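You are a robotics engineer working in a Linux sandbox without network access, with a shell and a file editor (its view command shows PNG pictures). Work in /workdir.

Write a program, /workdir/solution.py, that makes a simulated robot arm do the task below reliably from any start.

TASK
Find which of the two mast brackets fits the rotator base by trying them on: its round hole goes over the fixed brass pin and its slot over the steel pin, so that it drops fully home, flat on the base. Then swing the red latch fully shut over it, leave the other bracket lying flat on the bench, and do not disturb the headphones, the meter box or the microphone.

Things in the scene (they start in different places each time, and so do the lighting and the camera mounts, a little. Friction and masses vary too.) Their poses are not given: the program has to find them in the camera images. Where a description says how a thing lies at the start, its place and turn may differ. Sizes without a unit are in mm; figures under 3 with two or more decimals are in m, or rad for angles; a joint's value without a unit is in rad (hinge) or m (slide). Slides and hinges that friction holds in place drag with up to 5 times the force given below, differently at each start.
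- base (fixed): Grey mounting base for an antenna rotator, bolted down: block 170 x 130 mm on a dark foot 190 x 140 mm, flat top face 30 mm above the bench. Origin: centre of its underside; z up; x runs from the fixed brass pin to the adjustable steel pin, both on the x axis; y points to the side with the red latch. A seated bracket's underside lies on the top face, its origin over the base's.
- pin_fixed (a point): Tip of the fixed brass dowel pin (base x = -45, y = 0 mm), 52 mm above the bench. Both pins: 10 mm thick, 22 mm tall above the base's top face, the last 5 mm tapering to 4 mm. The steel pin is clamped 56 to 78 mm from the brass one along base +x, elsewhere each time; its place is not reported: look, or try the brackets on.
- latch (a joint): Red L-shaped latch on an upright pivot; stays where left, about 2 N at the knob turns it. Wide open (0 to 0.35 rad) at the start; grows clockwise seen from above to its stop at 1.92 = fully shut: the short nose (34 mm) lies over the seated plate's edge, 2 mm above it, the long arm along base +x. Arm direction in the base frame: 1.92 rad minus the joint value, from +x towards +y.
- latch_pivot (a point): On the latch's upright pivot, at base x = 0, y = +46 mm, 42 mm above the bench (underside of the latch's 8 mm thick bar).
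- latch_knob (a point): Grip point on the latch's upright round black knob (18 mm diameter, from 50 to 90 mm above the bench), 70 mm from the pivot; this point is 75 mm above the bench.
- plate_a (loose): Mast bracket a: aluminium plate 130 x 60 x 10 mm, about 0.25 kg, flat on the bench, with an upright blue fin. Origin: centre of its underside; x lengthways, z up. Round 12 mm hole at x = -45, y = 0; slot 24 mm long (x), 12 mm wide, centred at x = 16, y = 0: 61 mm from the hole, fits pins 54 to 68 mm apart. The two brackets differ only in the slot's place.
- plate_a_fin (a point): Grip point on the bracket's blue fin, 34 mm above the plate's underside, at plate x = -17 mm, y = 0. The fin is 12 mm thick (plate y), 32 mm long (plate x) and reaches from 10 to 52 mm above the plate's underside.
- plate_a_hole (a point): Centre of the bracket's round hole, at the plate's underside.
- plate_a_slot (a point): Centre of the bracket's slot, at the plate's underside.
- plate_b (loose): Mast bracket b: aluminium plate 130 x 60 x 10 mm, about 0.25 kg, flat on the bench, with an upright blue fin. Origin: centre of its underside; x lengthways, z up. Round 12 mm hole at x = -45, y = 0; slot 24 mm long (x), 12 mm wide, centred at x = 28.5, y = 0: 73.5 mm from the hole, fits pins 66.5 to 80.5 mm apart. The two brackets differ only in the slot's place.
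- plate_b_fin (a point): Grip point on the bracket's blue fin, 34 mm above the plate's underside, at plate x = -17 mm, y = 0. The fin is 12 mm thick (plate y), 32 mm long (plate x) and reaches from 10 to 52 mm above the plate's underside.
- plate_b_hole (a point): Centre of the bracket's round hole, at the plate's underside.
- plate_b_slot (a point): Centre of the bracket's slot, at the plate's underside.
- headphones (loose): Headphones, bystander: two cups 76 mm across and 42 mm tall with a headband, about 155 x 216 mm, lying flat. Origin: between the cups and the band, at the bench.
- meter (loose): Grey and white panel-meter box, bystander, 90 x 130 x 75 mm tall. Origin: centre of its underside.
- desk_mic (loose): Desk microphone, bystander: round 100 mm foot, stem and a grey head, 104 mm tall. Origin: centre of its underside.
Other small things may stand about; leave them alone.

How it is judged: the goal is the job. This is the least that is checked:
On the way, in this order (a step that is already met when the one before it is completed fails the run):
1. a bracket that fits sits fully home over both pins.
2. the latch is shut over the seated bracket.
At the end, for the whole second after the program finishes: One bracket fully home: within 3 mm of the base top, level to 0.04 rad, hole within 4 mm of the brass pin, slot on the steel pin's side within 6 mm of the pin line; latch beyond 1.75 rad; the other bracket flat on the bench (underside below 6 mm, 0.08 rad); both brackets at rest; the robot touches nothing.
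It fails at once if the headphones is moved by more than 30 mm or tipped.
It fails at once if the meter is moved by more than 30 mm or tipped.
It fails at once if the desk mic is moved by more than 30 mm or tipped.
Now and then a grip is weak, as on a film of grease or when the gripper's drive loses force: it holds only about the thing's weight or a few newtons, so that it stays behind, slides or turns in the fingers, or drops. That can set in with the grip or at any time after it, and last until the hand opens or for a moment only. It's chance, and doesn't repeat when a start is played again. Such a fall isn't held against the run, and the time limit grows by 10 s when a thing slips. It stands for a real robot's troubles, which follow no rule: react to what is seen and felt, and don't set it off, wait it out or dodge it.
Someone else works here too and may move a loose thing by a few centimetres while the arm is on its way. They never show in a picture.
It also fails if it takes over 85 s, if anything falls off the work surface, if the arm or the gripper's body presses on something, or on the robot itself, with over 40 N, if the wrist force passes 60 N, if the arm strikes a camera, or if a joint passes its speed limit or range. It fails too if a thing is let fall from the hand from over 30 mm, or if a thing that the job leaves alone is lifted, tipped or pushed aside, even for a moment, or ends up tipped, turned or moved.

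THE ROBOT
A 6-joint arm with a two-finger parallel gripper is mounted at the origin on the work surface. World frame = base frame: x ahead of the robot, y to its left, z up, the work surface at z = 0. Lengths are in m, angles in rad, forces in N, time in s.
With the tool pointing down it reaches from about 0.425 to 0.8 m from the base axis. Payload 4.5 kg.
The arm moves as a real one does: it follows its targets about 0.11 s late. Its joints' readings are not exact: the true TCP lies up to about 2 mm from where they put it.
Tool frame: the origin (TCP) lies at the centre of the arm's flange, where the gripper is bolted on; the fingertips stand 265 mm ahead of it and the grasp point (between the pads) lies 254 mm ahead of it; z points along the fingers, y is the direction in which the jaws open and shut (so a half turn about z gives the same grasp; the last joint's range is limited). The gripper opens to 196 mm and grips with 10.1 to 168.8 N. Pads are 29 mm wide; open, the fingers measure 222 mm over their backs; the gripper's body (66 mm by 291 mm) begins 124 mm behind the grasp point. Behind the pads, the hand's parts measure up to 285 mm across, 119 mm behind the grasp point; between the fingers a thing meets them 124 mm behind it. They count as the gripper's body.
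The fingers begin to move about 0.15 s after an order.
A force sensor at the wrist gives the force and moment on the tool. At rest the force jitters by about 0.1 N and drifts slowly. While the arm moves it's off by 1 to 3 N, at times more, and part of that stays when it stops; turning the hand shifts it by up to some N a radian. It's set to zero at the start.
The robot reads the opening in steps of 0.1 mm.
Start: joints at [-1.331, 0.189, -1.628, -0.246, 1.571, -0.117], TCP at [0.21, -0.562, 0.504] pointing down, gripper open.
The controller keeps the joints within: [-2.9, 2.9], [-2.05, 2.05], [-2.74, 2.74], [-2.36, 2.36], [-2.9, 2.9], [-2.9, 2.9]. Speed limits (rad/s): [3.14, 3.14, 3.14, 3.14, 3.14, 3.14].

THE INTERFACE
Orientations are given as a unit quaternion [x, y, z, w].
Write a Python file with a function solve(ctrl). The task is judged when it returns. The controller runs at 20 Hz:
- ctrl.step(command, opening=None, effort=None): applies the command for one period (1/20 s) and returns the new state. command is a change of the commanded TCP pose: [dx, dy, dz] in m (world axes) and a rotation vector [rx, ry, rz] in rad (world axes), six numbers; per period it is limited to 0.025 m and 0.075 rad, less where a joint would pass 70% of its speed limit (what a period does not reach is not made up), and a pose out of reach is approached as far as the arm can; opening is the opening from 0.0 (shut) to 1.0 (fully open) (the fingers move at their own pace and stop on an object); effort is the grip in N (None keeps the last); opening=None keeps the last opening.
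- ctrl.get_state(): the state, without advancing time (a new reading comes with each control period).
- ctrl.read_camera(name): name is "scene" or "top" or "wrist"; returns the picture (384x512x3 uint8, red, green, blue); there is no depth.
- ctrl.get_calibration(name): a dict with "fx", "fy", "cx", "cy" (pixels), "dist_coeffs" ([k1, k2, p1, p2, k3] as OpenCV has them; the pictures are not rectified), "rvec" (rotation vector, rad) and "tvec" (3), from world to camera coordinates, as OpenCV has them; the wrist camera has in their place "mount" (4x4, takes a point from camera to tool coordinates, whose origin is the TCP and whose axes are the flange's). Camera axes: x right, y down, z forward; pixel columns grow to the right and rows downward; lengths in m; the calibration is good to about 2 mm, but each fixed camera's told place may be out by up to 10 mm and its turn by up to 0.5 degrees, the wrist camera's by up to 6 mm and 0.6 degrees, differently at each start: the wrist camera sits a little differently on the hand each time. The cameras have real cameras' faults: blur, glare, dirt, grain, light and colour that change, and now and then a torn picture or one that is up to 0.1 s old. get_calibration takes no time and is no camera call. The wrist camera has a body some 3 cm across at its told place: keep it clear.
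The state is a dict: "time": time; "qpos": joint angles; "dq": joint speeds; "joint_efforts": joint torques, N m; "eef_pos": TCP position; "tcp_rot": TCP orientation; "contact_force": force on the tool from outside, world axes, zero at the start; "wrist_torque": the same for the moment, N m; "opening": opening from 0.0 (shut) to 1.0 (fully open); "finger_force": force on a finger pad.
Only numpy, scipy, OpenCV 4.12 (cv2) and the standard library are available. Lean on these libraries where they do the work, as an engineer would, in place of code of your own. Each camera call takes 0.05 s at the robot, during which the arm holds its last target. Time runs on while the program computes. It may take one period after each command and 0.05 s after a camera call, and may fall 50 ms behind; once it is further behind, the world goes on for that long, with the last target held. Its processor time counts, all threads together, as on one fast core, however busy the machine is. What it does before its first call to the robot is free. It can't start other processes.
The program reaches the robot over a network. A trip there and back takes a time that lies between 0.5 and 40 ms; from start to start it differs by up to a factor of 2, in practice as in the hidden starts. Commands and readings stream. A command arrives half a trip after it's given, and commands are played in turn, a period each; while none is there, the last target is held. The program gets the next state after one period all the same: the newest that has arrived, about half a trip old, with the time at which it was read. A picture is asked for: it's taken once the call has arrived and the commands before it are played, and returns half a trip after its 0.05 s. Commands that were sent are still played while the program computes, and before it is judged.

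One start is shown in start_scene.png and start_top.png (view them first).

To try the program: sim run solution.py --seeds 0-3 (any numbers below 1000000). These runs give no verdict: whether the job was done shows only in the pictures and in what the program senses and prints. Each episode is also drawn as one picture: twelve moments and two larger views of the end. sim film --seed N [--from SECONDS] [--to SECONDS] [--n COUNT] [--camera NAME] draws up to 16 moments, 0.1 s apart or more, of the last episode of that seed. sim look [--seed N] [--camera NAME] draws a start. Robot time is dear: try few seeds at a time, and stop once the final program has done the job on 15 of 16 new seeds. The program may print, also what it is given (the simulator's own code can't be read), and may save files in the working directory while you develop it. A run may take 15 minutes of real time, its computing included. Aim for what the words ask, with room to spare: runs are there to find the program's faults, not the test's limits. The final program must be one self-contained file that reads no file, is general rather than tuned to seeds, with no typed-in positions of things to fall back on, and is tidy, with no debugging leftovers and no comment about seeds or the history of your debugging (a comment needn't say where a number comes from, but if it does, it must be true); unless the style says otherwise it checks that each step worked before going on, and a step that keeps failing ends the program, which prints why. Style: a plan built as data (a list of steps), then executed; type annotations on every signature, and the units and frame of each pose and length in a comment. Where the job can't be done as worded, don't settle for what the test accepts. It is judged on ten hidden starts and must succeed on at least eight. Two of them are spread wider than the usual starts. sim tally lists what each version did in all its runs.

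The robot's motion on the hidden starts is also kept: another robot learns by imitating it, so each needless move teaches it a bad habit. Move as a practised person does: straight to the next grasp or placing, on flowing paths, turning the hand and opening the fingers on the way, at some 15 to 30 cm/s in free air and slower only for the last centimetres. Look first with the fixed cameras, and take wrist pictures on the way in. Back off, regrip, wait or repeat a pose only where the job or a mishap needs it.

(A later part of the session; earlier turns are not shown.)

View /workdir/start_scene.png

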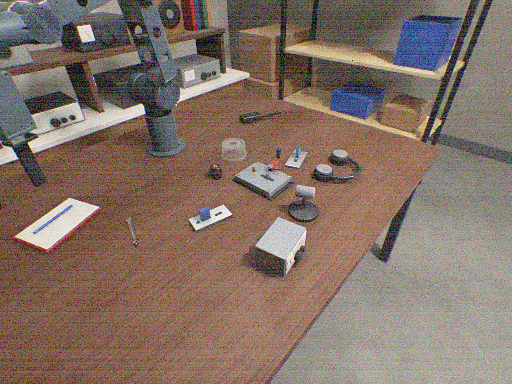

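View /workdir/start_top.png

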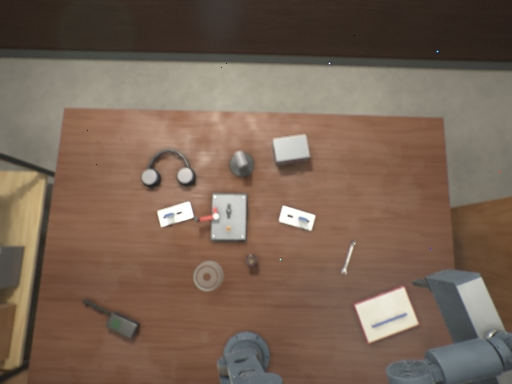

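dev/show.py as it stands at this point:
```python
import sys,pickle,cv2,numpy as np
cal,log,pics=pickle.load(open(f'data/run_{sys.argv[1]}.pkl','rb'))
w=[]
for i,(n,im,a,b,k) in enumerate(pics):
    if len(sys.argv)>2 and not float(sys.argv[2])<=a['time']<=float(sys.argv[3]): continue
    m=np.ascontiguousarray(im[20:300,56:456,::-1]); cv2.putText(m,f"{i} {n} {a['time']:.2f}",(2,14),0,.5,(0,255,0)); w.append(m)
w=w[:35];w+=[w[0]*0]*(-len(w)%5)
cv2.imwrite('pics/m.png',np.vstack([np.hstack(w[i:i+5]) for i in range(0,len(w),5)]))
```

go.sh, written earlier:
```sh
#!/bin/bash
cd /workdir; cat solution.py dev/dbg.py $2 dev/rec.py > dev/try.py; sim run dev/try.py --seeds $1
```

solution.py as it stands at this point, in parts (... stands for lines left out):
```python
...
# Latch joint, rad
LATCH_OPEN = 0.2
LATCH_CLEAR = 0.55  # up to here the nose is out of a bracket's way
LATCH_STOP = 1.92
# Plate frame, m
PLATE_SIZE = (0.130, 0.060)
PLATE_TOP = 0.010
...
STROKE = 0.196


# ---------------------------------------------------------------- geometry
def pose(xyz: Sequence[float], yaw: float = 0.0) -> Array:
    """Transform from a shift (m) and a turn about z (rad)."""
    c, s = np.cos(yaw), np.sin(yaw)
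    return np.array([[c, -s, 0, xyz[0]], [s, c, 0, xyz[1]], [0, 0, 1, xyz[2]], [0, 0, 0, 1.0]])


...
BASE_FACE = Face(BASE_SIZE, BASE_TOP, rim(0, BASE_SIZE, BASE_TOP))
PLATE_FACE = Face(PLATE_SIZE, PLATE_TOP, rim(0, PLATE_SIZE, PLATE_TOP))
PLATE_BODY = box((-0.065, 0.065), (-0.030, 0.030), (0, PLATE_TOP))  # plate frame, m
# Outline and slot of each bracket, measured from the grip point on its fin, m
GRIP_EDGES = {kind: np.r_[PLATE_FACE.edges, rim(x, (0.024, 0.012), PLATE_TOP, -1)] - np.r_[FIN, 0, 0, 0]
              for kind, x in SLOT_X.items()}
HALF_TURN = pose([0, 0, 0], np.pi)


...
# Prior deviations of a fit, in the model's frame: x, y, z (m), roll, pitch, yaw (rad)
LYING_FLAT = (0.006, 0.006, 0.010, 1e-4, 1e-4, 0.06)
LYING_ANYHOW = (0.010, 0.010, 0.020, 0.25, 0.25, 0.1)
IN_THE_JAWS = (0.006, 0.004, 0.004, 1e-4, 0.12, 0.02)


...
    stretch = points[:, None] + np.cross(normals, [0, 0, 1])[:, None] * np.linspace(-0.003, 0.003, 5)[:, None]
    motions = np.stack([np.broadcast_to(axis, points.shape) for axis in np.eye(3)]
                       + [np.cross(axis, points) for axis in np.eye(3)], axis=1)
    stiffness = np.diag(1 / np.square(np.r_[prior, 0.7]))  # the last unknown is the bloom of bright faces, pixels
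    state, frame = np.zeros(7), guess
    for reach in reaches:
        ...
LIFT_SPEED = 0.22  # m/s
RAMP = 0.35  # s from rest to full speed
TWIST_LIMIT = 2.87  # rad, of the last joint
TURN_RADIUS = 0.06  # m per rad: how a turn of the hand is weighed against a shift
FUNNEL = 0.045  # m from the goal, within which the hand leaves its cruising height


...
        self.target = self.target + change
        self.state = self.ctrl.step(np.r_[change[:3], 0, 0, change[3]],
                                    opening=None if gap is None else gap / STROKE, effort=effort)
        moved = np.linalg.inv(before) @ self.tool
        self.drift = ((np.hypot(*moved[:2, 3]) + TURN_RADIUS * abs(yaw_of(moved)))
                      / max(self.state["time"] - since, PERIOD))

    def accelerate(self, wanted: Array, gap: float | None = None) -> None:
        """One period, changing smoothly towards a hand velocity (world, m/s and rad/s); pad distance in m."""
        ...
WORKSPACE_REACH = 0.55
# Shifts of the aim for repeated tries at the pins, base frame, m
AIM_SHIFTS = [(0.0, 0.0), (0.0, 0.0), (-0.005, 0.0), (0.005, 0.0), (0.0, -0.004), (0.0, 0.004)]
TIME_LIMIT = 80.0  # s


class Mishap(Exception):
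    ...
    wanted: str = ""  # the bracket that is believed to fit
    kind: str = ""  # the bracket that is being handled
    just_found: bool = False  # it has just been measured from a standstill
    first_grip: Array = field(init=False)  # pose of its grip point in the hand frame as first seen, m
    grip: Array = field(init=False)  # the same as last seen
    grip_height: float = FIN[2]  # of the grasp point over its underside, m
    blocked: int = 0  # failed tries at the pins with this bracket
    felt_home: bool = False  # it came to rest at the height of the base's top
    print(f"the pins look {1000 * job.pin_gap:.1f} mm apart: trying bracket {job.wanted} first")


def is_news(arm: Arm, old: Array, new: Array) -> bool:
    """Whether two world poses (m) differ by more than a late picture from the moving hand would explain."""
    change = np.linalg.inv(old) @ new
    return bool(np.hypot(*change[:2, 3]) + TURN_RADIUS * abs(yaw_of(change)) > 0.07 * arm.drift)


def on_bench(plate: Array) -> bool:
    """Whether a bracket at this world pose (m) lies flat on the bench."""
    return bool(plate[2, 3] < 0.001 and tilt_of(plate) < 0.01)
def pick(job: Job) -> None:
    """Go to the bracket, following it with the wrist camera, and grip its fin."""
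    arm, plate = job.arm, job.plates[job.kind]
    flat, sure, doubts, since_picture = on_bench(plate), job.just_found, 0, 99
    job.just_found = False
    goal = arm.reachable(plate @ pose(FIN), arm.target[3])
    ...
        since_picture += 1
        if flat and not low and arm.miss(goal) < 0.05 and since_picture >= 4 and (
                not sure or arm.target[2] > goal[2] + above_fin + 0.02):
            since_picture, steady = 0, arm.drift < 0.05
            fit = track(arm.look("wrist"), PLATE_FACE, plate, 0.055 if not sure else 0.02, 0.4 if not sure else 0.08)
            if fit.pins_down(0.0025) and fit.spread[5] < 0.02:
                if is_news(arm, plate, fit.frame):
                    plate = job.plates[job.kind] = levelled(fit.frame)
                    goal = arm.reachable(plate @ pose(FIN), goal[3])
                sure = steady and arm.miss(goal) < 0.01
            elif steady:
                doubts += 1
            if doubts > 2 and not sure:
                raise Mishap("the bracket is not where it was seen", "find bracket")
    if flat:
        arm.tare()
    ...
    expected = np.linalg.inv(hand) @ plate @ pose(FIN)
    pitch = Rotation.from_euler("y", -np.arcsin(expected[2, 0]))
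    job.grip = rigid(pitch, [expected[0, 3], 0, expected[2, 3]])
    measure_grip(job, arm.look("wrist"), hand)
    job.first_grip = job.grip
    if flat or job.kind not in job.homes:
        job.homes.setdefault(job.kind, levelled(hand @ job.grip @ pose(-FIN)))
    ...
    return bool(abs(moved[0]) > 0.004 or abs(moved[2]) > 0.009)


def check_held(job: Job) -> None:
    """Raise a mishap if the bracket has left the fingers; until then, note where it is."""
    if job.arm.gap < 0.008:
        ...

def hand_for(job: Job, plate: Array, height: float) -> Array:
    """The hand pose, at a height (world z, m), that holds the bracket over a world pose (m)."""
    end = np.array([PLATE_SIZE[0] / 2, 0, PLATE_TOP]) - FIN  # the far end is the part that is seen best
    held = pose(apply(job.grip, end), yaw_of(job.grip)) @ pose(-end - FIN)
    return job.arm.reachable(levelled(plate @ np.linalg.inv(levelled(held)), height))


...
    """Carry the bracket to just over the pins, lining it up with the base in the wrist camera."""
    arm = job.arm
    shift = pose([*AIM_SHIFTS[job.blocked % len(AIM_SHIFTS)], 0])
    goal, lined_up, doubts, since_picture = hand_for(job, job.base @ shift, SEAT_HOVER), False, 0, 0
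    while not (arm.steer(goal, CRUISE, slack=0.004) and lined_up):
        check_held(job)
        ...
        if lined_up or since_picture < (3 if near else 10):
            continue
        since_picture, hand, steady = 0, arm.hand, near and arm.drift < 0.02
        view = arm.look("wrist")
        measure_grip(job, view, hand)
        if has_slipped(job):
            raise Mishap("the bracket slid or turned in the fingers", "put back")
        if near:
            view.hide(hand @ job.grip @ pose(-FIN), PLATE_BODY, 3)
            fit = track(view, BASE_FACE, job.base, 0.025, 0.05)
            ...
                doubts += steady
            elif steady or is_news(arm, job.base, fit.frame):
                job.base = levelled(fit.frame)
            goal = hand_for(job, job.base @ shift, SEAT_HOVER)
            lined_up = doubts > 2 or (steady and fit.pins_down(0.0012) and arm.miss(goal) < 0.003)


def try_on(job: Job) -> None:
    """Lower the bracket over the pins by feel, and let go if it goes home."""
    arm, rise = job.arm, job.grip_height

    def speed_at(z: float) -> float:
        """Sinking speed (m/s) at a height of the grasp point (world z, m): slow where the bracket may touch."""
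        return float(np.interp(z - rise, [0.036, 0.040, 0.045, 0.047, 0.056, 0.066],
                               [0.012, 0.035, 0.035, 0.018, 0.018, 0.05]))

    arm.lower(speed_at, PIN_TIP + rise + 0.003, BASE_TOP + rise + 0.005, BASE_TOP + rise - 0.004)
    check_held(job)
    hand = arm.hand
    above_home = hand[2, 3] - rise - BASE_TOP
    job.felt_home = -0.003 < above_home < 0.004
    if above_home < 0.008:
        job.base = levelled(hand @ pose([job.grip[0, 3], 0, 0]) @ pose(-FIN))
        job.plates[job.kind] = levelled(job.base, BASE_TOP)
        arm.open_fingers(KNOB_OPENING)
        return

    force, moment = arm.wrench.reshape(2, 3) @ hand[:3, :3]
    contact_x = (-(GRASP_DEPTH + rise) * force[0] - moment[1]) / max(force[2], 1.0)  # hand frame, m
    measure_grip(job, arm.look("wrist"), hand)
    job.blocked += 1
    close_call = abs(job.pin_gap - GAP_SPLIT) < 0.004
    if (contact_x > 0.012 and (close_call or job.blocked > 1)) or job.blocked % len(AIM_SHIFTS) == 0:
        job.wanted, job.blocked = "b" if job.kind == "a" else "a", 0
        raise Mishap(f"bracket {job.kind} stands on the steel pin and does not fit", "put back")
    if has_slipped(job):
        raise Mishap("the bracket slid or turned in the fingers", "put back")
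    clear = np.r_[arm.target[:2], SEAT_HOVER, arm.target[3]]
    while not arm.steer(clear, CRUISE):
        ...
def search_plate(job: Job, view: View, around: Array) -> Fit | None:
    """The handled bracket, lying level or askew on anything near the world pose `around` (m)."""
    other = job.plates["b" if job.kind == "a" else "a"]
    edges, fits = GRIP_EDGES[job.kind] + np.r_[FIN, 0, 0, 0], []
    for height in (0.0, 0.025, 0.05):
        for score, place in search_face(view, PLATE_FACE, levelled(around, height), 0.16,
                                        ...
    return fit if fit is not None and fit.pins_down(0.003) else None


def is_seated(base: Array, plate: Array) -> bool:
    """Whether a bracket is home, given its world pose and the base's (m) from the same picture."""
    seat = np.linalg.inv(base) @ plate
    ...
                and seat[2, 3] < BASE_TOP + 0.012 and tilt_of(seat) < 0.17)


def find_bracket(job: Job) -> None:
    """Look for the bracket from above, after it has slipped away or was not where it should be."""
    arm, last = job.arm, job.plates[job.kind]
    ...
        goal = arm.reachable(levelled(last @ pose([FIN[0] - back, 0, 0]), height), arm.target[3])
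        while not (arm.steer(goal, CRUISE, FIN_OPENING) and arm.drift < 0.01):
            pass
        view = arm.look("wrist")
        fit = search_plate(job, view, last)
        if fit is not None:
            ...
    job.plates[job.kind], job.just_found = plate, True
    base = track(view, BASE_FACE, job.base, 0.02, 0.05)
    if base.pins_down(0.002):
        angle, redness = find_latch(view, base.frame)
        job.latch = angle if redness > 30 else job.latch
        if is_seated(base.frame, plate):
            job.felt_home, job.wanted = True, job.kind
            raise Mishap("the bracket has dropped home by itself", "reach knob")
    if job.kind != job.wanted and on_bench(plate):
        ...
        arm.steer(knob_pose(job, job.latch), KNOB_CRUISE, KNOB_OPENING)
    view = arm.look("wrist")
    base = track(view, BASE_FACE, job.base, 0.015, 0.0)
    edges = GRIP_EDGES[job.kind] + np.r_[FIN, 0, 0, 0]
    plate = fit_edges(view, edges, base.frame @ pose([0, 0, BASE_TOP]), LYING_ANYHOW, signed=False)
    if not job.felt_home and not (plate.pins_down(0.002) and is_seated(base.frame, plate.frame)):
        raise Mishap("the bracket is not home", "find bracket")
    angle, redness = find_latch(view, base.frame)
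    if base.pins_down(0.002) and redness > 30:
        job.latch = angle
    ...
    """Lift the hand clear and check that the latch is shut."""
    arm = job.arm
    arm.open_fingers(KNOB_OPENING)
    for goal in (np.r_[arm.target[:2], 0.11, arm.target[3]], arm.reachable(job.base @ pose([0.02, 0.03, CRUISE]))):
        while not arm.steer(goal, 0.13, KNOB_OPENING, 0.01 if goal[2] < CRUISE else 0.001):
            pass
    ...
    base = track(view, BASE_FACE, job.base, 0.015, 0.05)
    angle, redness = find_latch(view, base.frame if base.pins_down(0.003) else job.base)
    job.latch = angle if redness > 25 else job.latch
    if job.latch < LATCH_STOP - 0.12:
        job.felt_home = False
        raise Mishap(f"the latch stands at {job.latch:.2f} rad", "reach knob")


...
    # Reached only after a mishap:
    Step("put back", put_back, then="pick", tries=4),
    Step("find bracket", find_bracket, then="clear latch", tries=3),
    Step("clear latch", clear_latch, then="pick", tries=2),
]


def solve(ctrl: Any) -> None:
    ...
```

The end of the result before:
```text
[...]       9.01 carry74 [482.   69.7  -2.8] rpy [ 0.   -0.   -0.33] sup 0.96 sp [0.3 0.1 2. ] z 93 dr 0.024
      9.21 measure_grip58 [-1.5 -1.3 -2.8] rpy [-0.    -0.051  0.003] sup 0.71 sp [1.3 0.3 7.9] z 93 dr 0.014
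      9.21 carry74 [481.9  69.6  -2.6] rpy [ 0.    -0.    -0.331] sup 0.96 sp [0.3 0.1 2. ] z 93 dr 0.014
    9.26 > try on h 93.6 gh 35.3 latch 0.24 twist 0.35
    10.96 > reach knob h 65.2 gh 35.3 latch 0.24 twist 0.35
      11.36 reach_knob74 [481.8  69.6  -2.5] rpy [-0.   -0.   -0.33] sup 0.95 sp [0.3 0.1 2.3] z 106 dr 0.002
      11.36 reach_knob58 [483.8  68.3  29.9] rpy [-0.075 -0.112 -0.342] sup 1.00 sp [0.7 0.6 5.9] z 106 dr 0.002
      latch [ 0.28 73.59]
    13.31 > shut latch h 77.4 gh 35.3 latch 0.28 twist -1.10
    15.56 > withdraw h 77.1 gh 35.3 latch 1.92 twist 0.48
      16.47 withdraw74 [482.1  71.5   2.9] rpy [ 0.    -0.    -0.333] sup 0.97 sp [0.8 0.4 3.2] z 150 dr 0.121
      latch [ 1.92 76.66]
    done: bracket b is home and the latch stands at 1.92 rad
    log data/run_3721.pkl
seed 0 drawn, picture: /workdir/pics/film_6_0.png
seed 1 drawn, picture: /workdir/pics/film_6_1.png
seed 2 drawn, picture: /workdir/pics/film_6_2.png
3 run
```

```bash
cd /workdir; python3 dev/show.py 5616 4.5 8.5; cp pics/m.png pics/m2.png;  python3 dev/show.py 3721 5 17; python3 -c "
import cv2,numpy as np
cv2.imwrite('pics/m.png',np.vstack([cv2.imread('pics/m2.png'),cv2.imread('pics/m.png')]))"
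```

View /workdir/pics/m.png

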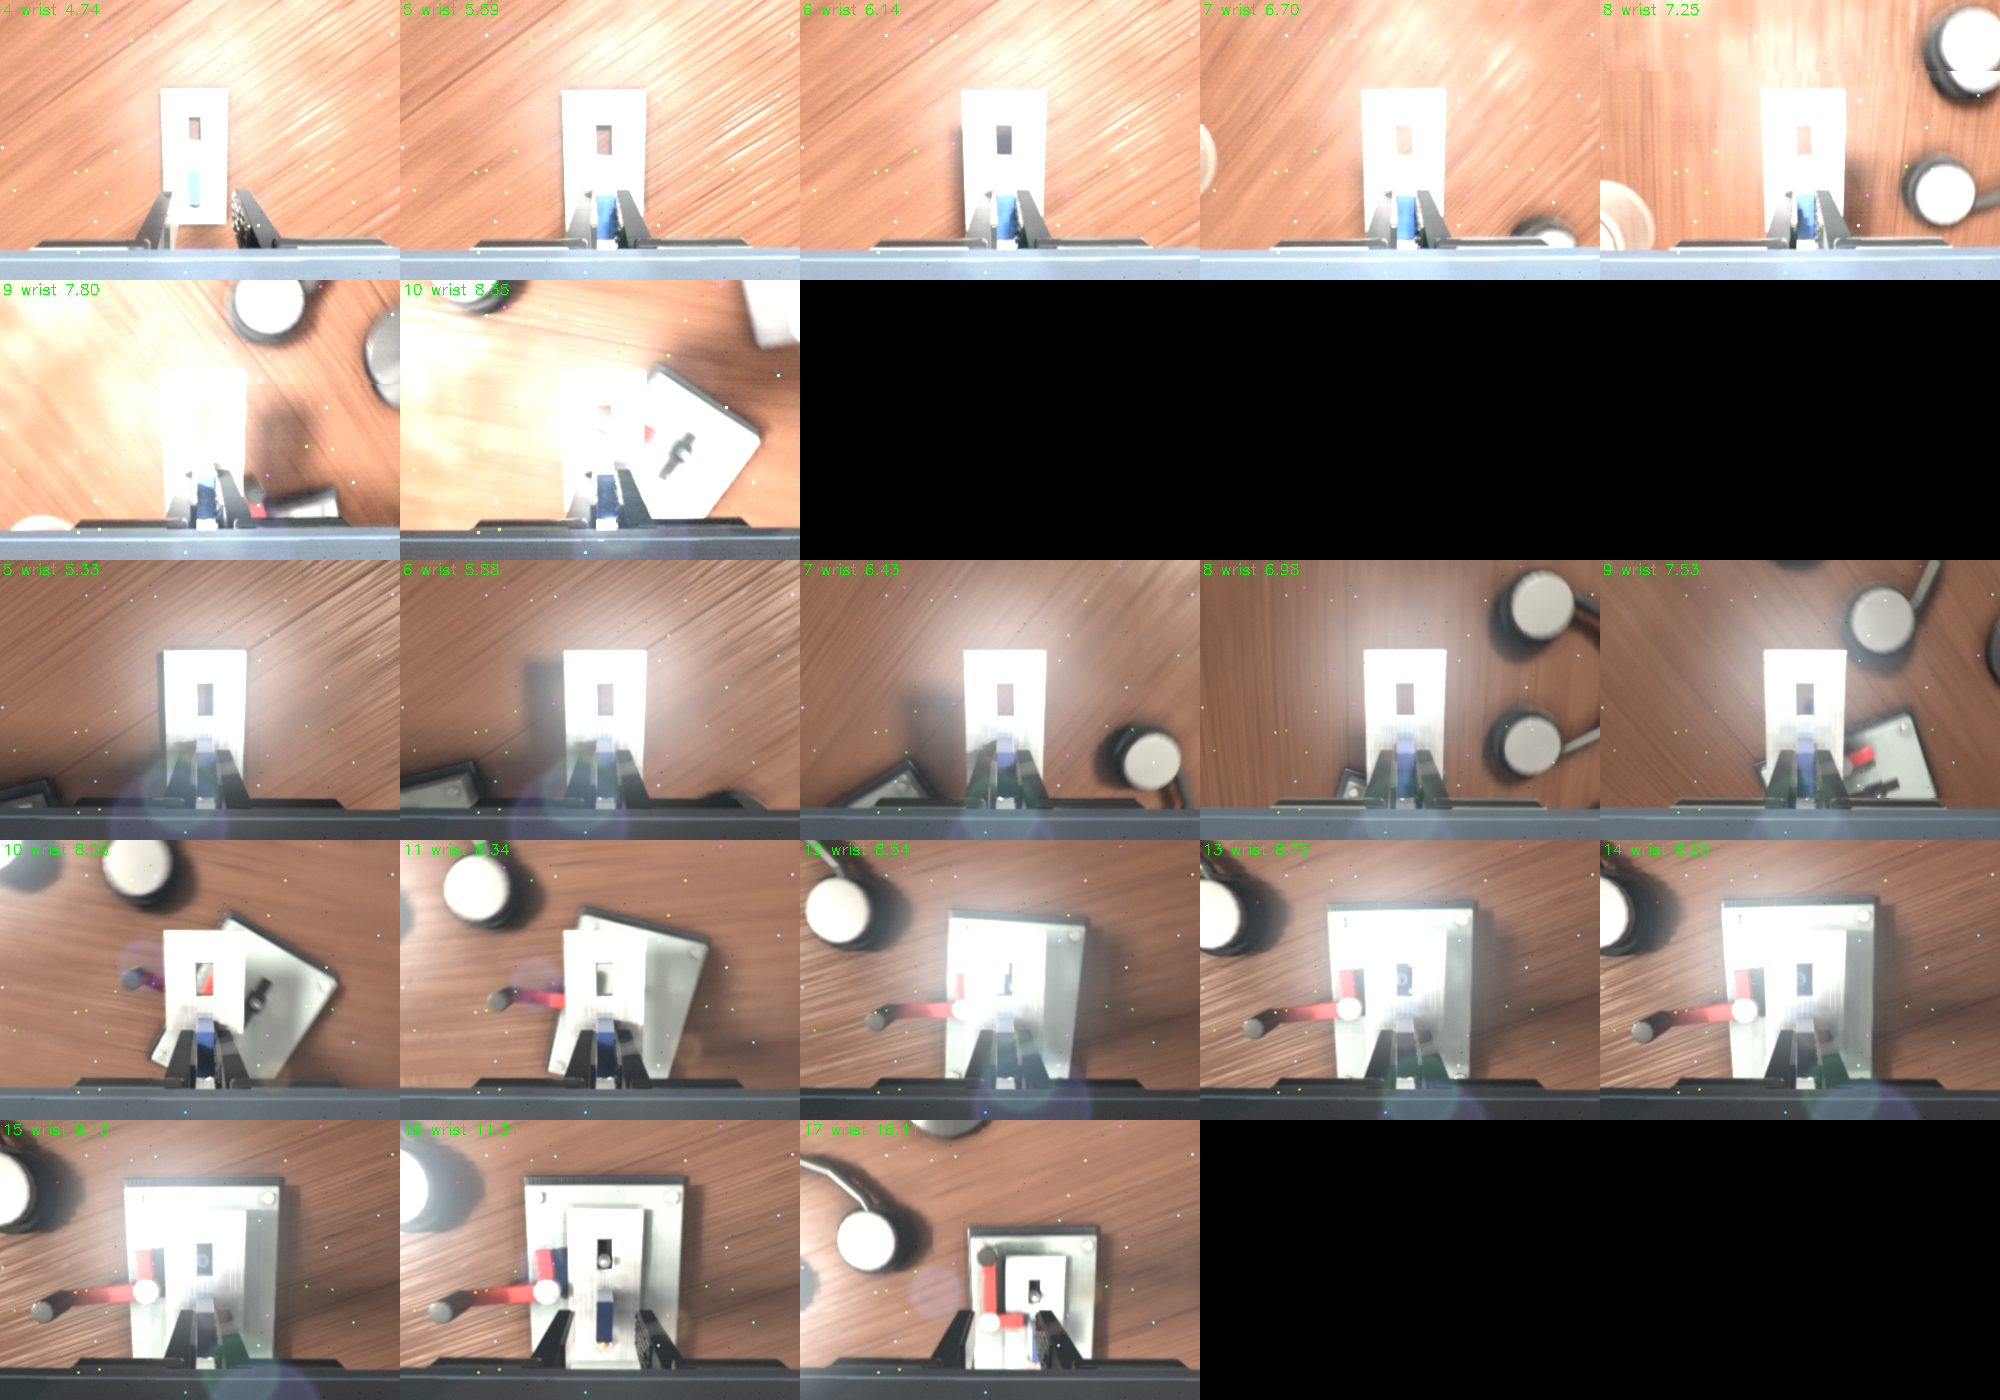

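```bash
cd /workdir; python3 - <<'E'
s=open('solution.py').read()
def rep(a,b,n=1):
    global s
    assert s.count(a)>=1,a
    s=s.replace(a,b)
def between(a,b,new):
    global s
    i=s.index(a); j=s.index(b,i); s=s[:i]+new+s[j:]
rep('''# Outline and slot of each bracket, measured from the grip point on its fin, m
GRIP_EDGES = {kind: np.r_[PLATE_FACE.edges, rim(x, (0.024, 0.012), PLATE_TOP, -1)] - np.r_[FIN, 0, 0, 0]
              for kind, x in SLOT_X.items()}
''','''# Outline and slot of each bracket, plate frame, m
PLATE_EDGES = {kind: np.r_[PLATE_FACE.edges, rim(x, (0.024, 0.012), PLATE_TOP, -1)] for kind, x in SLOT_X.items()}
# Middle of a bracket's far edge, the part seen best when it is held; from the grip point, plate axes, m
FAR_END = np.array([PLATE_SIZE[0] / 2, 0, PLATE_TOP]) - FIN
''')
rep("GRIP_EDGES[job.kind] + np.r_[FIN, 0, 0, 0]","PLATE_EDGES[job.kind]")
rep("IN_THE_JAWS = (0.006, 0.004, 0.004, 1e-4, 0.12, 0.02)","JUST_GRIPPED = (0.006, 0.004, 0.003, 1e-4, 1e-4, 0.015)\nIN_THE_JAWS = (0.006, 0.004, 0.005, 1e-4, 0.10, 0.015)")
rep("np.r_[prior, 0.7]","np.r_[prior, 0.9]")
rep('''    first_grip: Array = field(init=False)  # pose of its grip point in the hand frame as first seen, m
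    grip: Array = field(init=False)  # the same as last seen
''','''    grip: Array = field(init=False)  # pose of its grip point in the hand frame, as last seen, m
    first_grip: Array | None = None  # the same, as first seen
    regrips: int = 0  # times it was put down because it was seen to slip
''')
between("            since_picture, steady = 0, arm.drift < 0.05","            if doubts > 2 and not sure",'''            since_picture, steady = 0, arm.drift < 0.05
            fit = track(arm.look("wrist"), PLATE_FACE, plate, 0.02 if sure else 0.055, 0.08 if sure else 0.4)
            if fit.pins_down(0.0025) and fit.spread[5] < 0.02:
                repeated, seen = seen is not None and separation(seen, fit.frame) < 0.003, fit.frame
                if repeated or separation(plate, seen) > LATE_PICTURE * arm.drift:
                    plate = job.plates[job.kind] = levelled(seen)
                    goal = arm.reachable(plate @ pose(FIN), goal[3])
                sure = (steady or repeated) and arm.miss(goal) < 0.01
            elif steady:
                doubts += 1
''')
rep("flat, sure, doubts, since_picture = on_bench(plate), job.just_found, 0, 99","flat, sure, seen, doubts, since_picture = on_bench(plate), job.just_found, None, 0, 99")
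between("def is_news","def on_bench","")
rep('''def wrap(''','''def separation(one: Array, other: Array) -> float:
    """Horizontal distance between two world poses, a turn counted in, m."""
    change = np.linalg.inv(one) @ other
    return float(np.hypot(*change[:2, 3]) + TURN_RADIUS * abs(yaw_of(change)))


def wrap(''')
rep('TURN_RADIUS = 0.06  # m per rad: how a turn of the hand is weighed against a shift\n','')
rep('''# ---------------------------------------------------------------- geometry
''','''# ---------------------------------------------------------------- geometry
TURN_RADIUS = 0.06  # m per rad: how a turn is weighed against a shift


''')
rep('''        moved = np.linalg.inv(before) @ self.tool
        self.drift = ((np.hypot(*moved[:2, 3]) + TURN_RADIUS * abs(yaw_of(moved)))
                      / max(self.state["time"] - since, PERIOD))
''','''        self.drift = separation(before, self.tool) / max(self.state["time"] - since, PERIOD)
''')
rep("TIME_LIMIT = 80.0  # s\n","LATE_PICTURE = 0.06  # s: a change that this delay would explain is not acted on\n")
between("    measure_grip(job, arm.look(\"wrist\"), hand)\n    job.first_grip","def check_held",'''    job.first_grip = None
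    measure_grip(job, arm.look("wrist"), hand, JUST_GRIPPED if flat else IN_THE_JAWS)
    job.homes.setdefault(job.kind, levelled(hand @ job.grip @ pose(-FIN)))
    if job.kind != job.wanted or abs(job.grip[2, 0]) > 0.15:
        raise Mishap("the bracket has to be laid flat on the bench", "put back")


def measure_grip(job: Job, view: View, hand: Array, prior: Sequence[float] = IN_THE_JAWS) -> None:
    """Update how the bracket sits in the fingers, if a picture taken at the hand's world pose (m) shows it."""
    edges = PLATE_EDGES[job.kind] - np.r_[FIN, 0, 0, 0]
    start = job.grip if job.first_grip is None else job.first_grip
    fit = fit_edges(view, edges, hand @ start, prior, (7, 3, 2), signed=False)
    if fit.support < 0.75 and prior is IN_THE_JAWS:
        guesses = [pose([0, 0, drop]) @ start @ rigid(Rotation.from_euler("y", pitch))
                   for pitch in (-0.25, 0.2, 0.4, 0.6) for drop in (0.0, -0.015)]
        other = max((fit_edges(view, edges, hand @ guess, prior, (7, 3, 2)) for guess in guesses),
                    key=lambda item: item.support)
        fit = other if other.support > fit.support + 0.2 else fit
    if fit.pins_down(0.002, 0.7):
        job.grip = np.linalg.inv(hand) @ fit.frame
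        job.first_grip = job.grip if job.first_grip is None else job.first_grip


def check_slip(job: Job) -> None:
    """Raise a mishap if the bracket's far end has shifted or sunk in the hand. Glare can make it look
    nearer, so a rise is no proof; and after each regrip it takes more to raise the alarm again."""
    if job.first_grip is not None:
        was, now = apply(job.first_grip, FAR_END), apply(job.grip, FAR_END)
        sunk = min(was[2], FAR_END[2] + 0.002) - now[2]
        if max(abs(now[0] - was[0]) / 0.003, sunk / 0.007) > 1 + 0.4 * job.regrips:
            job.regrips += 1
            raise Mishap("the bracket slid or turned in the fingers", "put back")


''')
between('    end = np.array([PLATE_SIZE[0] / 2, 0, PLATE_TOP]) - FIN  # the far','    return job.arm.reachable(levelled(plate @','''    turn = yaw_of(job.grip if job.first_grip is None else job.first_grip)
    held = pose(apply(job.grip, FAR_END), turn) @ pose(-FAR_END - FIN)
''')
between("    goal, lined_up, doubts, since_picture = hand_for","def try_on",'''    goal = hand_for(job, job.base @ shift, SEAT_HOVER)
    lined_up, seen, doubts, since_picture = False, None, 0, 0
    while not (arm.steer(goal, CRUISE, slack=0.004) and lined_up):
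        check_held(job)
        since_picture += 1
        near = arm.miss(goal) < 0.015
        if lined_up or since_picture < (3 if near else 10):
            continue
        since_picture, hand, steady = 0, arm.hand, near and arm.drift < 0.02
        view = arm.look("wrist")
        measure_grip(job, view, hand)
        check_slip(job)
        if near:
            view.hide(hand @ job.grip @ pose(-FIN), PLATE_BODY, 3)
            fit = track(view, BASE_FACE, job.base, 0.025, 0.05)
            if fit.pins_down(0.0012):
                repeated, seen = seen is not None and separation(seen, fit.frame) < 0.001, fit.frame
                if repeated or separation(job.base, seen) > LATE_PICTURE * arm.drift:
                    job.base = levelled(seen)
                lined_up = steady or (repeated and arm.drift < 0.08)
            else:
                doubts += steady
            goal = hand_for(job, job.base @ shift, SEAT_HOVER)
            lined_up = doubts > 2 or (lined_up and arm.miss(goal) < 0.003)


''')
rep("    arm.lower(speed_at, PIN","    touched = arm.lower(speed_at, PIN")
rep("job.felt_home = -0.003 < above_home < 0.004","job.felt_home = touched and abs(above_home) < 0.004")
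rep('''    if has_slipped(job):
        raise Mishap("the bracket slid or turned in the fingers", "put back")
''','    check_slip(job)\n')
between("def is_seated","def find_bracket",'''def seat_error(view: View, kind: str, base: Array, plate: Array) -> float | None:
    """How far a bracket near the world pose `plate` (m) is from home, as a share of what the picture
    can tell apart; `base` is the base's world pose in the same picture. None if it is not seen."""
    fit = fit_edges(view, PLATE_EDGES[kind], plate, (0.004, 0.004, 0.010, 1e-4, 0.08, 0.05), (6, 3, 2), signed=False)
    if not fit.pins_down(0.002, 0.7):
        return None
    seat = np.linalg.inv(base) @ fit.frame
    points = np.array([FAR_END + FIN, [0, 0, PLATE_TOP]])
    errors = apply(seat, points) - points - [0, 0, BASE_TOP]
    return float(np.abs(errors / [0.004, 0.004, 0.011]).max())


''')
rep('''        if is_seated(base.frame, plate):
''','''        error = seat_error(view, job.kind, base.frame, plate)
        if error is not None and error < 1:
''')
between("    edges = PLATE_EDGES[job.kind]\n    plate = fit_edges(view, edges, base.frame","    angle, redness = find_latch(view, base.frame)\n    if base.pins",'''    error = seat_error(view, job.kind, base.frame, base.frame @ pose([0, 0, BASE_TOP]))
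    if (error is None and not job.felt_home) or (error is not None and error > (1.6 if job.felt_home else 1.0)):
        raise Mishap("the bracket is not home", "find bracket")
''')
between("    for goal in (np.r_[arm.target[:2], 0.11","    view = arm.look(\"wrist\")\n    base = track(view, BASE_FACE, job.base, 0.015, 0.05)",'''    goal = np.r_[arm.target[:2], KNOB_CRUISE, arm.target[3]]
    if job.latch < LATCH_SHUT:  # the stop was not felt: look from where the latch's whole swing shows
        goal = arm.reachable(job.base @ pose([-0.04, 0.05, CRUISE]))
    while not (arm.steer(goal, KNOB_CRUISE, KNOB_OPENING) and arm.drift < 0.02):
        pass
''')
rep("job.latch < LATCH_STOP - 0.12","job.latch < LATCH_SHUT")
rep("LATCH_STOP = 1.92\n","LATCH_SHUT = 1.80  # a reading beyond this counts as at the stop\nLATCH_STOP = 1.92\n")
rep('''        job.felt_home = False
        raise Mishap(f"the latch stands at {job.latch:.2f} rad", "reach knob")''','''        raise Mishap(f"the latch stands at {job.latch:.2f} rad", "regrip knob")''')
rep('''    Step("clear latch", clear_latch, then="pick", tries=2),
''','''    Step("clear latch", clear_latch, then="pick", tries=2),
    Step("regrip knob", grip_knob, then="shut latch", tries=3),
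''')
open('solution.py','w').write(s)
E
dev/go.sh 0,4-6
```

```text
seed 0: ran (17.37 s, 0.18 s of it while the program computed)
  peaks (forces smoothed over 0.04 s; joint_speed as a share of its limit): {'wrist_N': 23.1, 'joint_speed': 0.39}
  printed:
    0.00 > survey h 249.0 gh 34.0 latch 0.00 twist -0.12
    the pins look 74.6 mm apart: trying bracket b first
    0.10 > pick h 249.0 gh 34.0 latch 0.30 twist -0.12
      4.34 pick48 [465.8 353.7  10. ] rpy [-0.    -0.     2.548] sup 0.83 sp [0.8 0.1 3.2] z 154 dr 0.332
      4.59 pick48 [466.3 354.8  15.4] rpy [-0.     0.     2.554] sup 1.00 sp [0.3 0.1 4. ] z 124 dr 0.176
      5.59 measure_grip58 [-2.  -1.2  1.1] rpy [-0.    -0.     0.006] sup 1.00 sp [0.2 0.2 4.6] z 34 dr 0.000
    5.59 > carry h 35.3 gh 35.3 latch 0.30 twist -2.05
      6.14 measure_grip58 [-3.4 -1.2  0.6] rpy [-0.    -0.074  0.006] sup 0.94 sp [0.9 0.2 4.5] z 111 dr 0.001
      6.70 measure_grip58 [-2.1 -1.1  1.1] rpy [-0.    -0.044  0.007] sup 0.94 sp [0.9 0.2 4.7] z 150 dr 0.249
      7.25 measure_grip58 [-3.  -0.9 -0. ] rpy [ 0.    -0.057  0.004] sup 0.97 sp [0.9 0.2 4.7] z 150 dr 0.258
      7.80 measure_grip58 [-3.2 -0.6  5. ] rpy [ 0.    -0.062  0.004] sup 0.76 sp [1.  0.3 5. ] z 150 dr 0.251
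      8.35 measure_grip58 [-3.5  0.1  5.7] rpy [ 0.    -0.086 -0.   ] sup 0.59 sp [1.1 0.4 6. ] z 150 dr 0.244
      8.71 measure_grip58 [2.8 0.3 1.5] rpy [ 0.    -0.026  0.004] sup 0.14 sp [ 2.3  1.2 12.8] z 141 dr 0.199
      8.71 carry74 [494.   -6.6   7.7] rpy [ 0.     0.    -0.392] sup 0.97 sp [0.6 0.5 3.2] z 141 dr 0.199
      8.91 measure_grip58 [3.7 1.2 1. ] rpy [ 0.    -0.037 -0.02 ] sup 0.25 sp [2.3 1.  9. ] z 118 dr 0.086
      8.91 carry74 [494.1  -7.4   3. ] rpy [ 0.     0.    -0.393] sup 0.86 sp [0.6 0.2 3.1] z 118 dr 0.086
      9.11 measure_grip58 [-2.7 -0.9  2.3] rpy [-0.    -0.022  0.006] sup 0.29 sp [ 1.7  0.6 12.8] z 100 dr 0.045
      9.11 carry74 [493.8  -8.    1.5] rpy [ 0.     0.    -0.389] sup 0.92 sp [0.5 0.1 2.7] z 100 dr 0.045
    9.21 > try on h 100.0 gh 35.3 latch 0.30 twist 0.25
    10.86 > reach knob h 65.1 gh 35.3 latch 0.30 twist 0.25
      11.26 reach_knob74 [494.1  -8.6   1.6] rpy [ 0.     0.    -0.385] sup 0.93 sp [0.4 0.1 2.3] z 106 dr 0.002
      11.26 seat_error58 [494.8  -8.2  32.8] rpy [ 0.    -0.021 -0.398] sup 0.56 sp [0.7 0.4 9.7] z 106 dr 0.002
      latch [0.44 8.68]
    13.21 > shut latch h 77.3 gh 35.3 latch 0.30 twist -1.17
    15.46 > withdraw h 77.1 gh 35.3 latch 1.92 twist 0.40
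      16.07 withdraw74 [498.1  -8.7   4.5] rpy [-0.     0.    -0.383] sup 0.96 sp [1.5 0.6 3.9] z 128 dr 0.000
      latch [1.92 4.22]
    done: bracket b is home and the latch stands at 1.92 rad
    log data/run_5616.pkl
seed 4: ran (16.31 s, 0.17 s of it while the program computed)
  peaks (forces smoothed over 0.04 s; joint_speed as a share of its limit): {'wrist_N': 20.76, 'joint_speed': 0.39}
  printed:
    0.00 > survey h 249.0 gh 34.0 latch 0.00 twist -0.12
    the pins look 69.3 mm apart: trying bracket b first
    0.11 > pick h 249.0 gh 34.0 latch 0.12 twist -0.12
      4.12 pick48 [472.4 325.2   8.7] rpy [ 0.    -0.     0.289] sup 0.83 sp [0.9 1.5 7.5] z 157 dr 0.304
      4.38 pick48 [471.8 327.3   5.1] rpy [0.    0.    0.292] sup 1.00 sp [0.6 0.5 4.1] z 134 dr 0.201
      5.43 measure_grip58 [ 1.2 -0.1 -1.9] rpy [0.    0.001 0.002] sup 1.00 sp [0.2 0.3 4.7] z 34 dr 0.001
    5.43 > carry h 35.4 gh 35.4 latch 0.12 twist 0.20
      5.98 measure_grip58 [ 0.8 -0.1 -2.7] rpy [ 0.    -0.013  0.002] sup 0.97 sp [1.  0.3 4.7] z 111 dr 0.001
      6.54 measure_grip58 [-0.2 -0.  -5.2] rpy [ 0.    -0.063 -0.002] sup 1.00 sp [1.  0.3 4.8] z 150 dr 0.297
      7.09 measure_grip58 [ 0.3 -0.3 -1.7] rpy [ 0.    -0.032 -0.001] sup 0.82 sp [1.2 0.3 5.6] z 150 dr 0.319
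      7.34 measure_grip58 [ 0.  -0.1 -0.5] rpy [ 0.    -0.04  -0.003] sup 0.71 sp [1.4 0.4 7.6] z 146 dr 0.242
      7.34 carry74 [487.9  40.1   1.5] rpy [-0.   -0.   -0.34] sup 1.00 sp [0.4 0.6 2.7] z 146 dr 0.242
      7.55 measure_grip58 [ 0.7  0.2 -2.3] rpy [ 0.    -0.013 -0.001] sup 0.62 sp [1.6 0.5 8.5] z 127 dr 0.107
      7.55 carry74 [488.2  38.6  -4.5] rpy [ 0.    -0.    -0.331] sup 0.73 sp [0.4 0.2 3.2] z 127 dr 0.107
      7.75 measure_grip58 [ 1.2 -0.4 -4.3] rpy [0.    0.013 0.006] sup 0.60 sp [1.5 0.4 7.5] z 103 dr 0.005
      7.75 carry74 [488.6  38.6  -6.3] rpy [ 0.    0.   -0.33] sup 0.96 sp [0.4 0.1 2. ] z 103 dr 0.005
      7.95 measure_grip58 [ 1.5 -0.3 -5. ] rpy [0.    0.019 0.007] sup 0.63 sp [1.5 0.4 7.2] z 93 dr 0.033
      7.95 carry74 [488.8  38.4  -6.5] rpy [ 0.    0.   -0.33] sup 0.92 sp [0.4 0.1 2.1] z 93 dr 0.033
    8.00 > try on h 95.3 gh 35.4 latch 0.12 twist 0.28
    9.70 > reach knob h 65.2 gh 35.4 latch 0.12 twist 0.28
      10.11 reach_knob74 [488.6  38.5  -6.8] rpy [ 0.     0.    -0.331] sup 0.95 sp [0.4 0.1 2.5] z 106 dr 0.002
      10.11 seat_error58 [489.8  38.6  30.2] rpy [-0.    -0.017 -0.323] sup 0.89 sp [0.5 0.2 5.7] z 106 dr 0.002
      latch [  0.14 125.76]
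    12.16 > shut latch h 77.1 gh 35.4 latch 0.14 twist -1.29
    14.41 > withdraw h 77.2 gh 35.4 latch 1.92 twist 0.39
      15.01 withdraw74 [489.3  37.7  -3.2] rpy [-0.     0.    -0.327] sup 1.00 sp [1.5 0.7 4.2] z 128 dr 0.000
      latch [ 1.92 29.99]
    done: bracket b is home and the latch stands at 1.92 rad
    log data/run_79996.pkl
seed 5: ran (13.5 s, 0.27 s of it while the program computed)
  peaks (forces smoothed over 0.04 s; joint_speed as a share of its limit): {'wrist_N': 13.19, 'joint_speed': 0.4}
  printed:
    0.00 > survey h 249.0 gh 34.0 latch 0.00 twist -0.12
    the pins look 58.9 mm apart: trying bracket a first
    0.11 > pick h 249.0 gh 34.0 latch 0.14 twist -0.12
      1.77 pick48 [ 478.6 -327.1    9. ] rpy [ 0.     0.    -1.088] sup 1.00 sp [1.  1.1 5.8] z 154 dr 0.285
      2.02 pick48 [ 479.5 -325.6   -5.3] rpy [ 0.    -0.    -1.084] sup 1.00 sp [0.4 0.2 3.9] z 125 dr 0.166
      3.03 measure_grip58 [ 1.4 -1.6  0.3] rpy [-0.     0.001 -0.002] sup 0.94 sp [0.2 0.2 4.4] z 34 dr 0.000
    3.03 > carry h 35.4 gh 35.4 latch 0.14 twist 0.38
      3.58 measure_grip58 [ 1.2 -1.6  1. ] rpy [-0.    -0.006 -0.001] sup 0.94 sp [1.  0.2 4.4] z 111 dr 0.001
      4.13 measure_grip58 [ 0.6 -1.7  0.8] rpy [-0.    -0.043  0.003] sup 0.94 sp [1.  0.2 4.7] z 150 dr 0.312
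      4.69 measure_grip58 [ 0.6 -1.6  0.7] rpy [-0.    -0.038  0.002] sup 0.97 sp [0.9 0.2 4.6] z 150 dr 0.331
      5.04 measure_grip58 [ 1.8 -1.3  2.8] rpy [ 0.    -0.005 -0.003] sup 0.89 sp [1.  0.3 5.2] z 141 dr 0.242
      5.04 carry74 [619.3 -50.3   4.6] rpy [ 0.    -0.    -0.162] sup 0.84 sp [0.4 0.5 3.3] z 141 dr 0.242
      5.24 measure_grip58 [ 2.9 -1.   3.6] rpy [-0.     0.043 -0.008] sup 0.89 sp [1.1 0.3 5.2] z 118 dr 0.084
      5.24 carry74 [620.6 -49.3  -3.2] rpy [ 0.    -0.    -0.173] sup 0.96 sp [0.3 0.1 2. ] z 118 dr 0.084
      5.45 measure_grip58 [ 2.6 -1.3  3.3] rpy [-0.     0.036 -0.005] sup 0.89 sp [1.  0.2 4.8] z 99 dr 0.039
      5.45 carry74 [620.4 -49.4  -3.4] rpy [-0.    -0.    -0.176] sup 0.96 sp [0.3 0.1 1.9] z 99 dr 0.039
    5.50 > try on h 100.9 gh 35.4 latch 0.14 twist -0.02
    7.20 > reach knob h 65.1 gh 35.4 latch 0.14 twist -0.02
      7.60 reach_knob74 [620.9 -49.5  -3.8] rpy [-0.    -0.    -0.175] sup 0.96 sp [0.4 0.1 2.4] z 106 dr 0.001
      7.60 seat_error58 [621.1 -49.2  33.1] rpy [-0.    -0.002 -0.175] sup 0.97 sp [0.4 0.2 4.7] z 106 dr 0.001
      latch [ 0.12 74.06]
    9.65 > shut latch h 77.4 gh 35.4 latch 0.12 twist -1.63
    11.60 > withdraw h 77.6 gh 35.4 latch 1.91 twist 0.03
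      12.20 withdraw74 [620.2 -48.5  -3.9] rpy [ 0.     0.    -0.178] sup 0.92 sp [1.5 0.7 4.1] z 128 dr 0.000
      latch [ 1.92 62.69]
    done: bracket a is home and the latch stands at 1.92 rad
    log data/run_87833.pkl
seed 6: ran (13.73 s, 0.21 s of it while the program computed)
  peaks (forces smoothed over 0.04 s; joint_speed as a share of its limit): {'wrist_N': 11.6, 'joint_speed': 0.39}
  printed:
    0.00 > survey h 249.0 gh 34.0 latch 0.00 twist -0.12
    the pins look 77.8 mm apart: trying bracket b first
    0.10 > pick h 249.0 gh 34.0 latch 0.20 twist -0.12
      1.97 pick48 [ 457.9 -202.    14.3] rpy [ 0.     0.    -0.226] sup 1.00 sp [0.5 1.6 4.5] z 157 dr 0.319
      2.22 pick48 [ 458.8 -198.2   -0.7] rpy [ 0.    -0.    -0.208] sup 0.97 sp [0.4 0.3 4. ] z 134 dr 0.204
      2.47 pick48 [ 459.9 -198.6    7.2] rpy [ 0.     0.    -0.221] sup 1.00 sp [0.5 0.2 5.2] z 95 dr 0.045
      3.32 measure_grip58 [ 0.6 -1.5  5.4] rpy [0.    0.001 0.005] sup 1.00 sp [0.2 0.2 4.5] z 35 dr 0.000
    3.32 > carry h 36.1 gh 36.1 latch 0.20 twist -0.34
      3.87 measure_grip58 [ 1.6 -1.5  8.4] rpy [-0.     0.039  0.005] sup 1.00 sp [1.  0.2 4.5] z 112 dr 0.001
      4.42 measure_grip58 [-0.1 -1.7  6.1] rpy [-0.    -0.036  0.011] sup 1.00 sp [0.9 0.3 4.7] z 150 dr 0.268
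      4.97 measure_grip58 [ 0.3 -1.5  7. ] rpy [-0.    -0.018  0.009] sup 0.97 sp [1.  0.3 4.9] z 150 dr 0.287
      5.17 measure_grip58 [-0.1 -1.4  5.6] rpy [-0.    -0.035  0.007] sup 0.83 sp [1.1 0.3 6.2] z 146 dr 0.195
      5.17 carry74 [476.8  71.3  -1.1] rpy [ 0.    -0.    -0.091] sup 0.72 sp [0.9 2.7 3.6] z 146 dr 0.195
      5.38 measure_grip58 [ 2.  -1.3  8.9] rpy [-0.     0.057  0.001] sup 0.83 sp [1.2 0.3 6. ] z 127 dr 0.103
      5.38 carry74 [476.5  69.7   1.2] rpy [ 0.    -0.    -0.095] sup 0.90 sp [0.5 0.2 2.3] z 127 dr 0.103
      5.58 measure_grip58 [ 0.1 -1.5  6.6] rpy [-0.    -0.023  0.007] sup 0.89 sp [1.1 0.3 6.1] z 103 dr 0.011
      5.58 carry74 [476.8  69.5   0.8] rpy [ 0.    -0.    -0.099] sup 0.96 sp [0.4 0.1 2. ] z 103 dr 0.011
    5.67 > try on h 102.8 gh 36.1 latch 0.20 twist 0.11
    7.33 > reach knob h 66.0 gh 36.1 latch 0.20 twist 0.11
      7.73 reach_knob74 [477.2  69.3   0.3] rpy [ 0.  -0.  -0.1] sup 0.91 sp [0.4 0.1 2.5] z 106 dr 0.001
      7.73 seat_error58 [477.5  68.8  36.1] rpy [-0.    -0.012 -0.099] sup 1.00 sp [0.5 0.2 5.3] z 106 dr 0.001
      latch [ 0.2  73.39]
    9.73 > shut latch h 77.3 gh 36.1 latch 0.20 twist -1.38
    11.83 > withdraw h 77.2 gh 36.1 latch 1.92 twist 0.22
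      12.43 withdraw74 [475.9  69.1   2.5] rpy [-0.     0.    -0.094] sup 0.88 sp [1.5 0.7 5.3] z 128 dr 0.000
      latch [ 1.92 24.8 ]
    done: bracket b is home and the latch stands at 1.92 rad
    log data/run_76851.pkl
seed 0 drawn, picture: /workdir/pics/film_10_0.png
seed 4 drawn, picture: /workdir/pics/film_10_4.png
seed 5 drawn, picture: /workdir/pics/film_10_5.png
seed 6 drawn, picture: /workdir/pics/film_10_6.png
4 run
```

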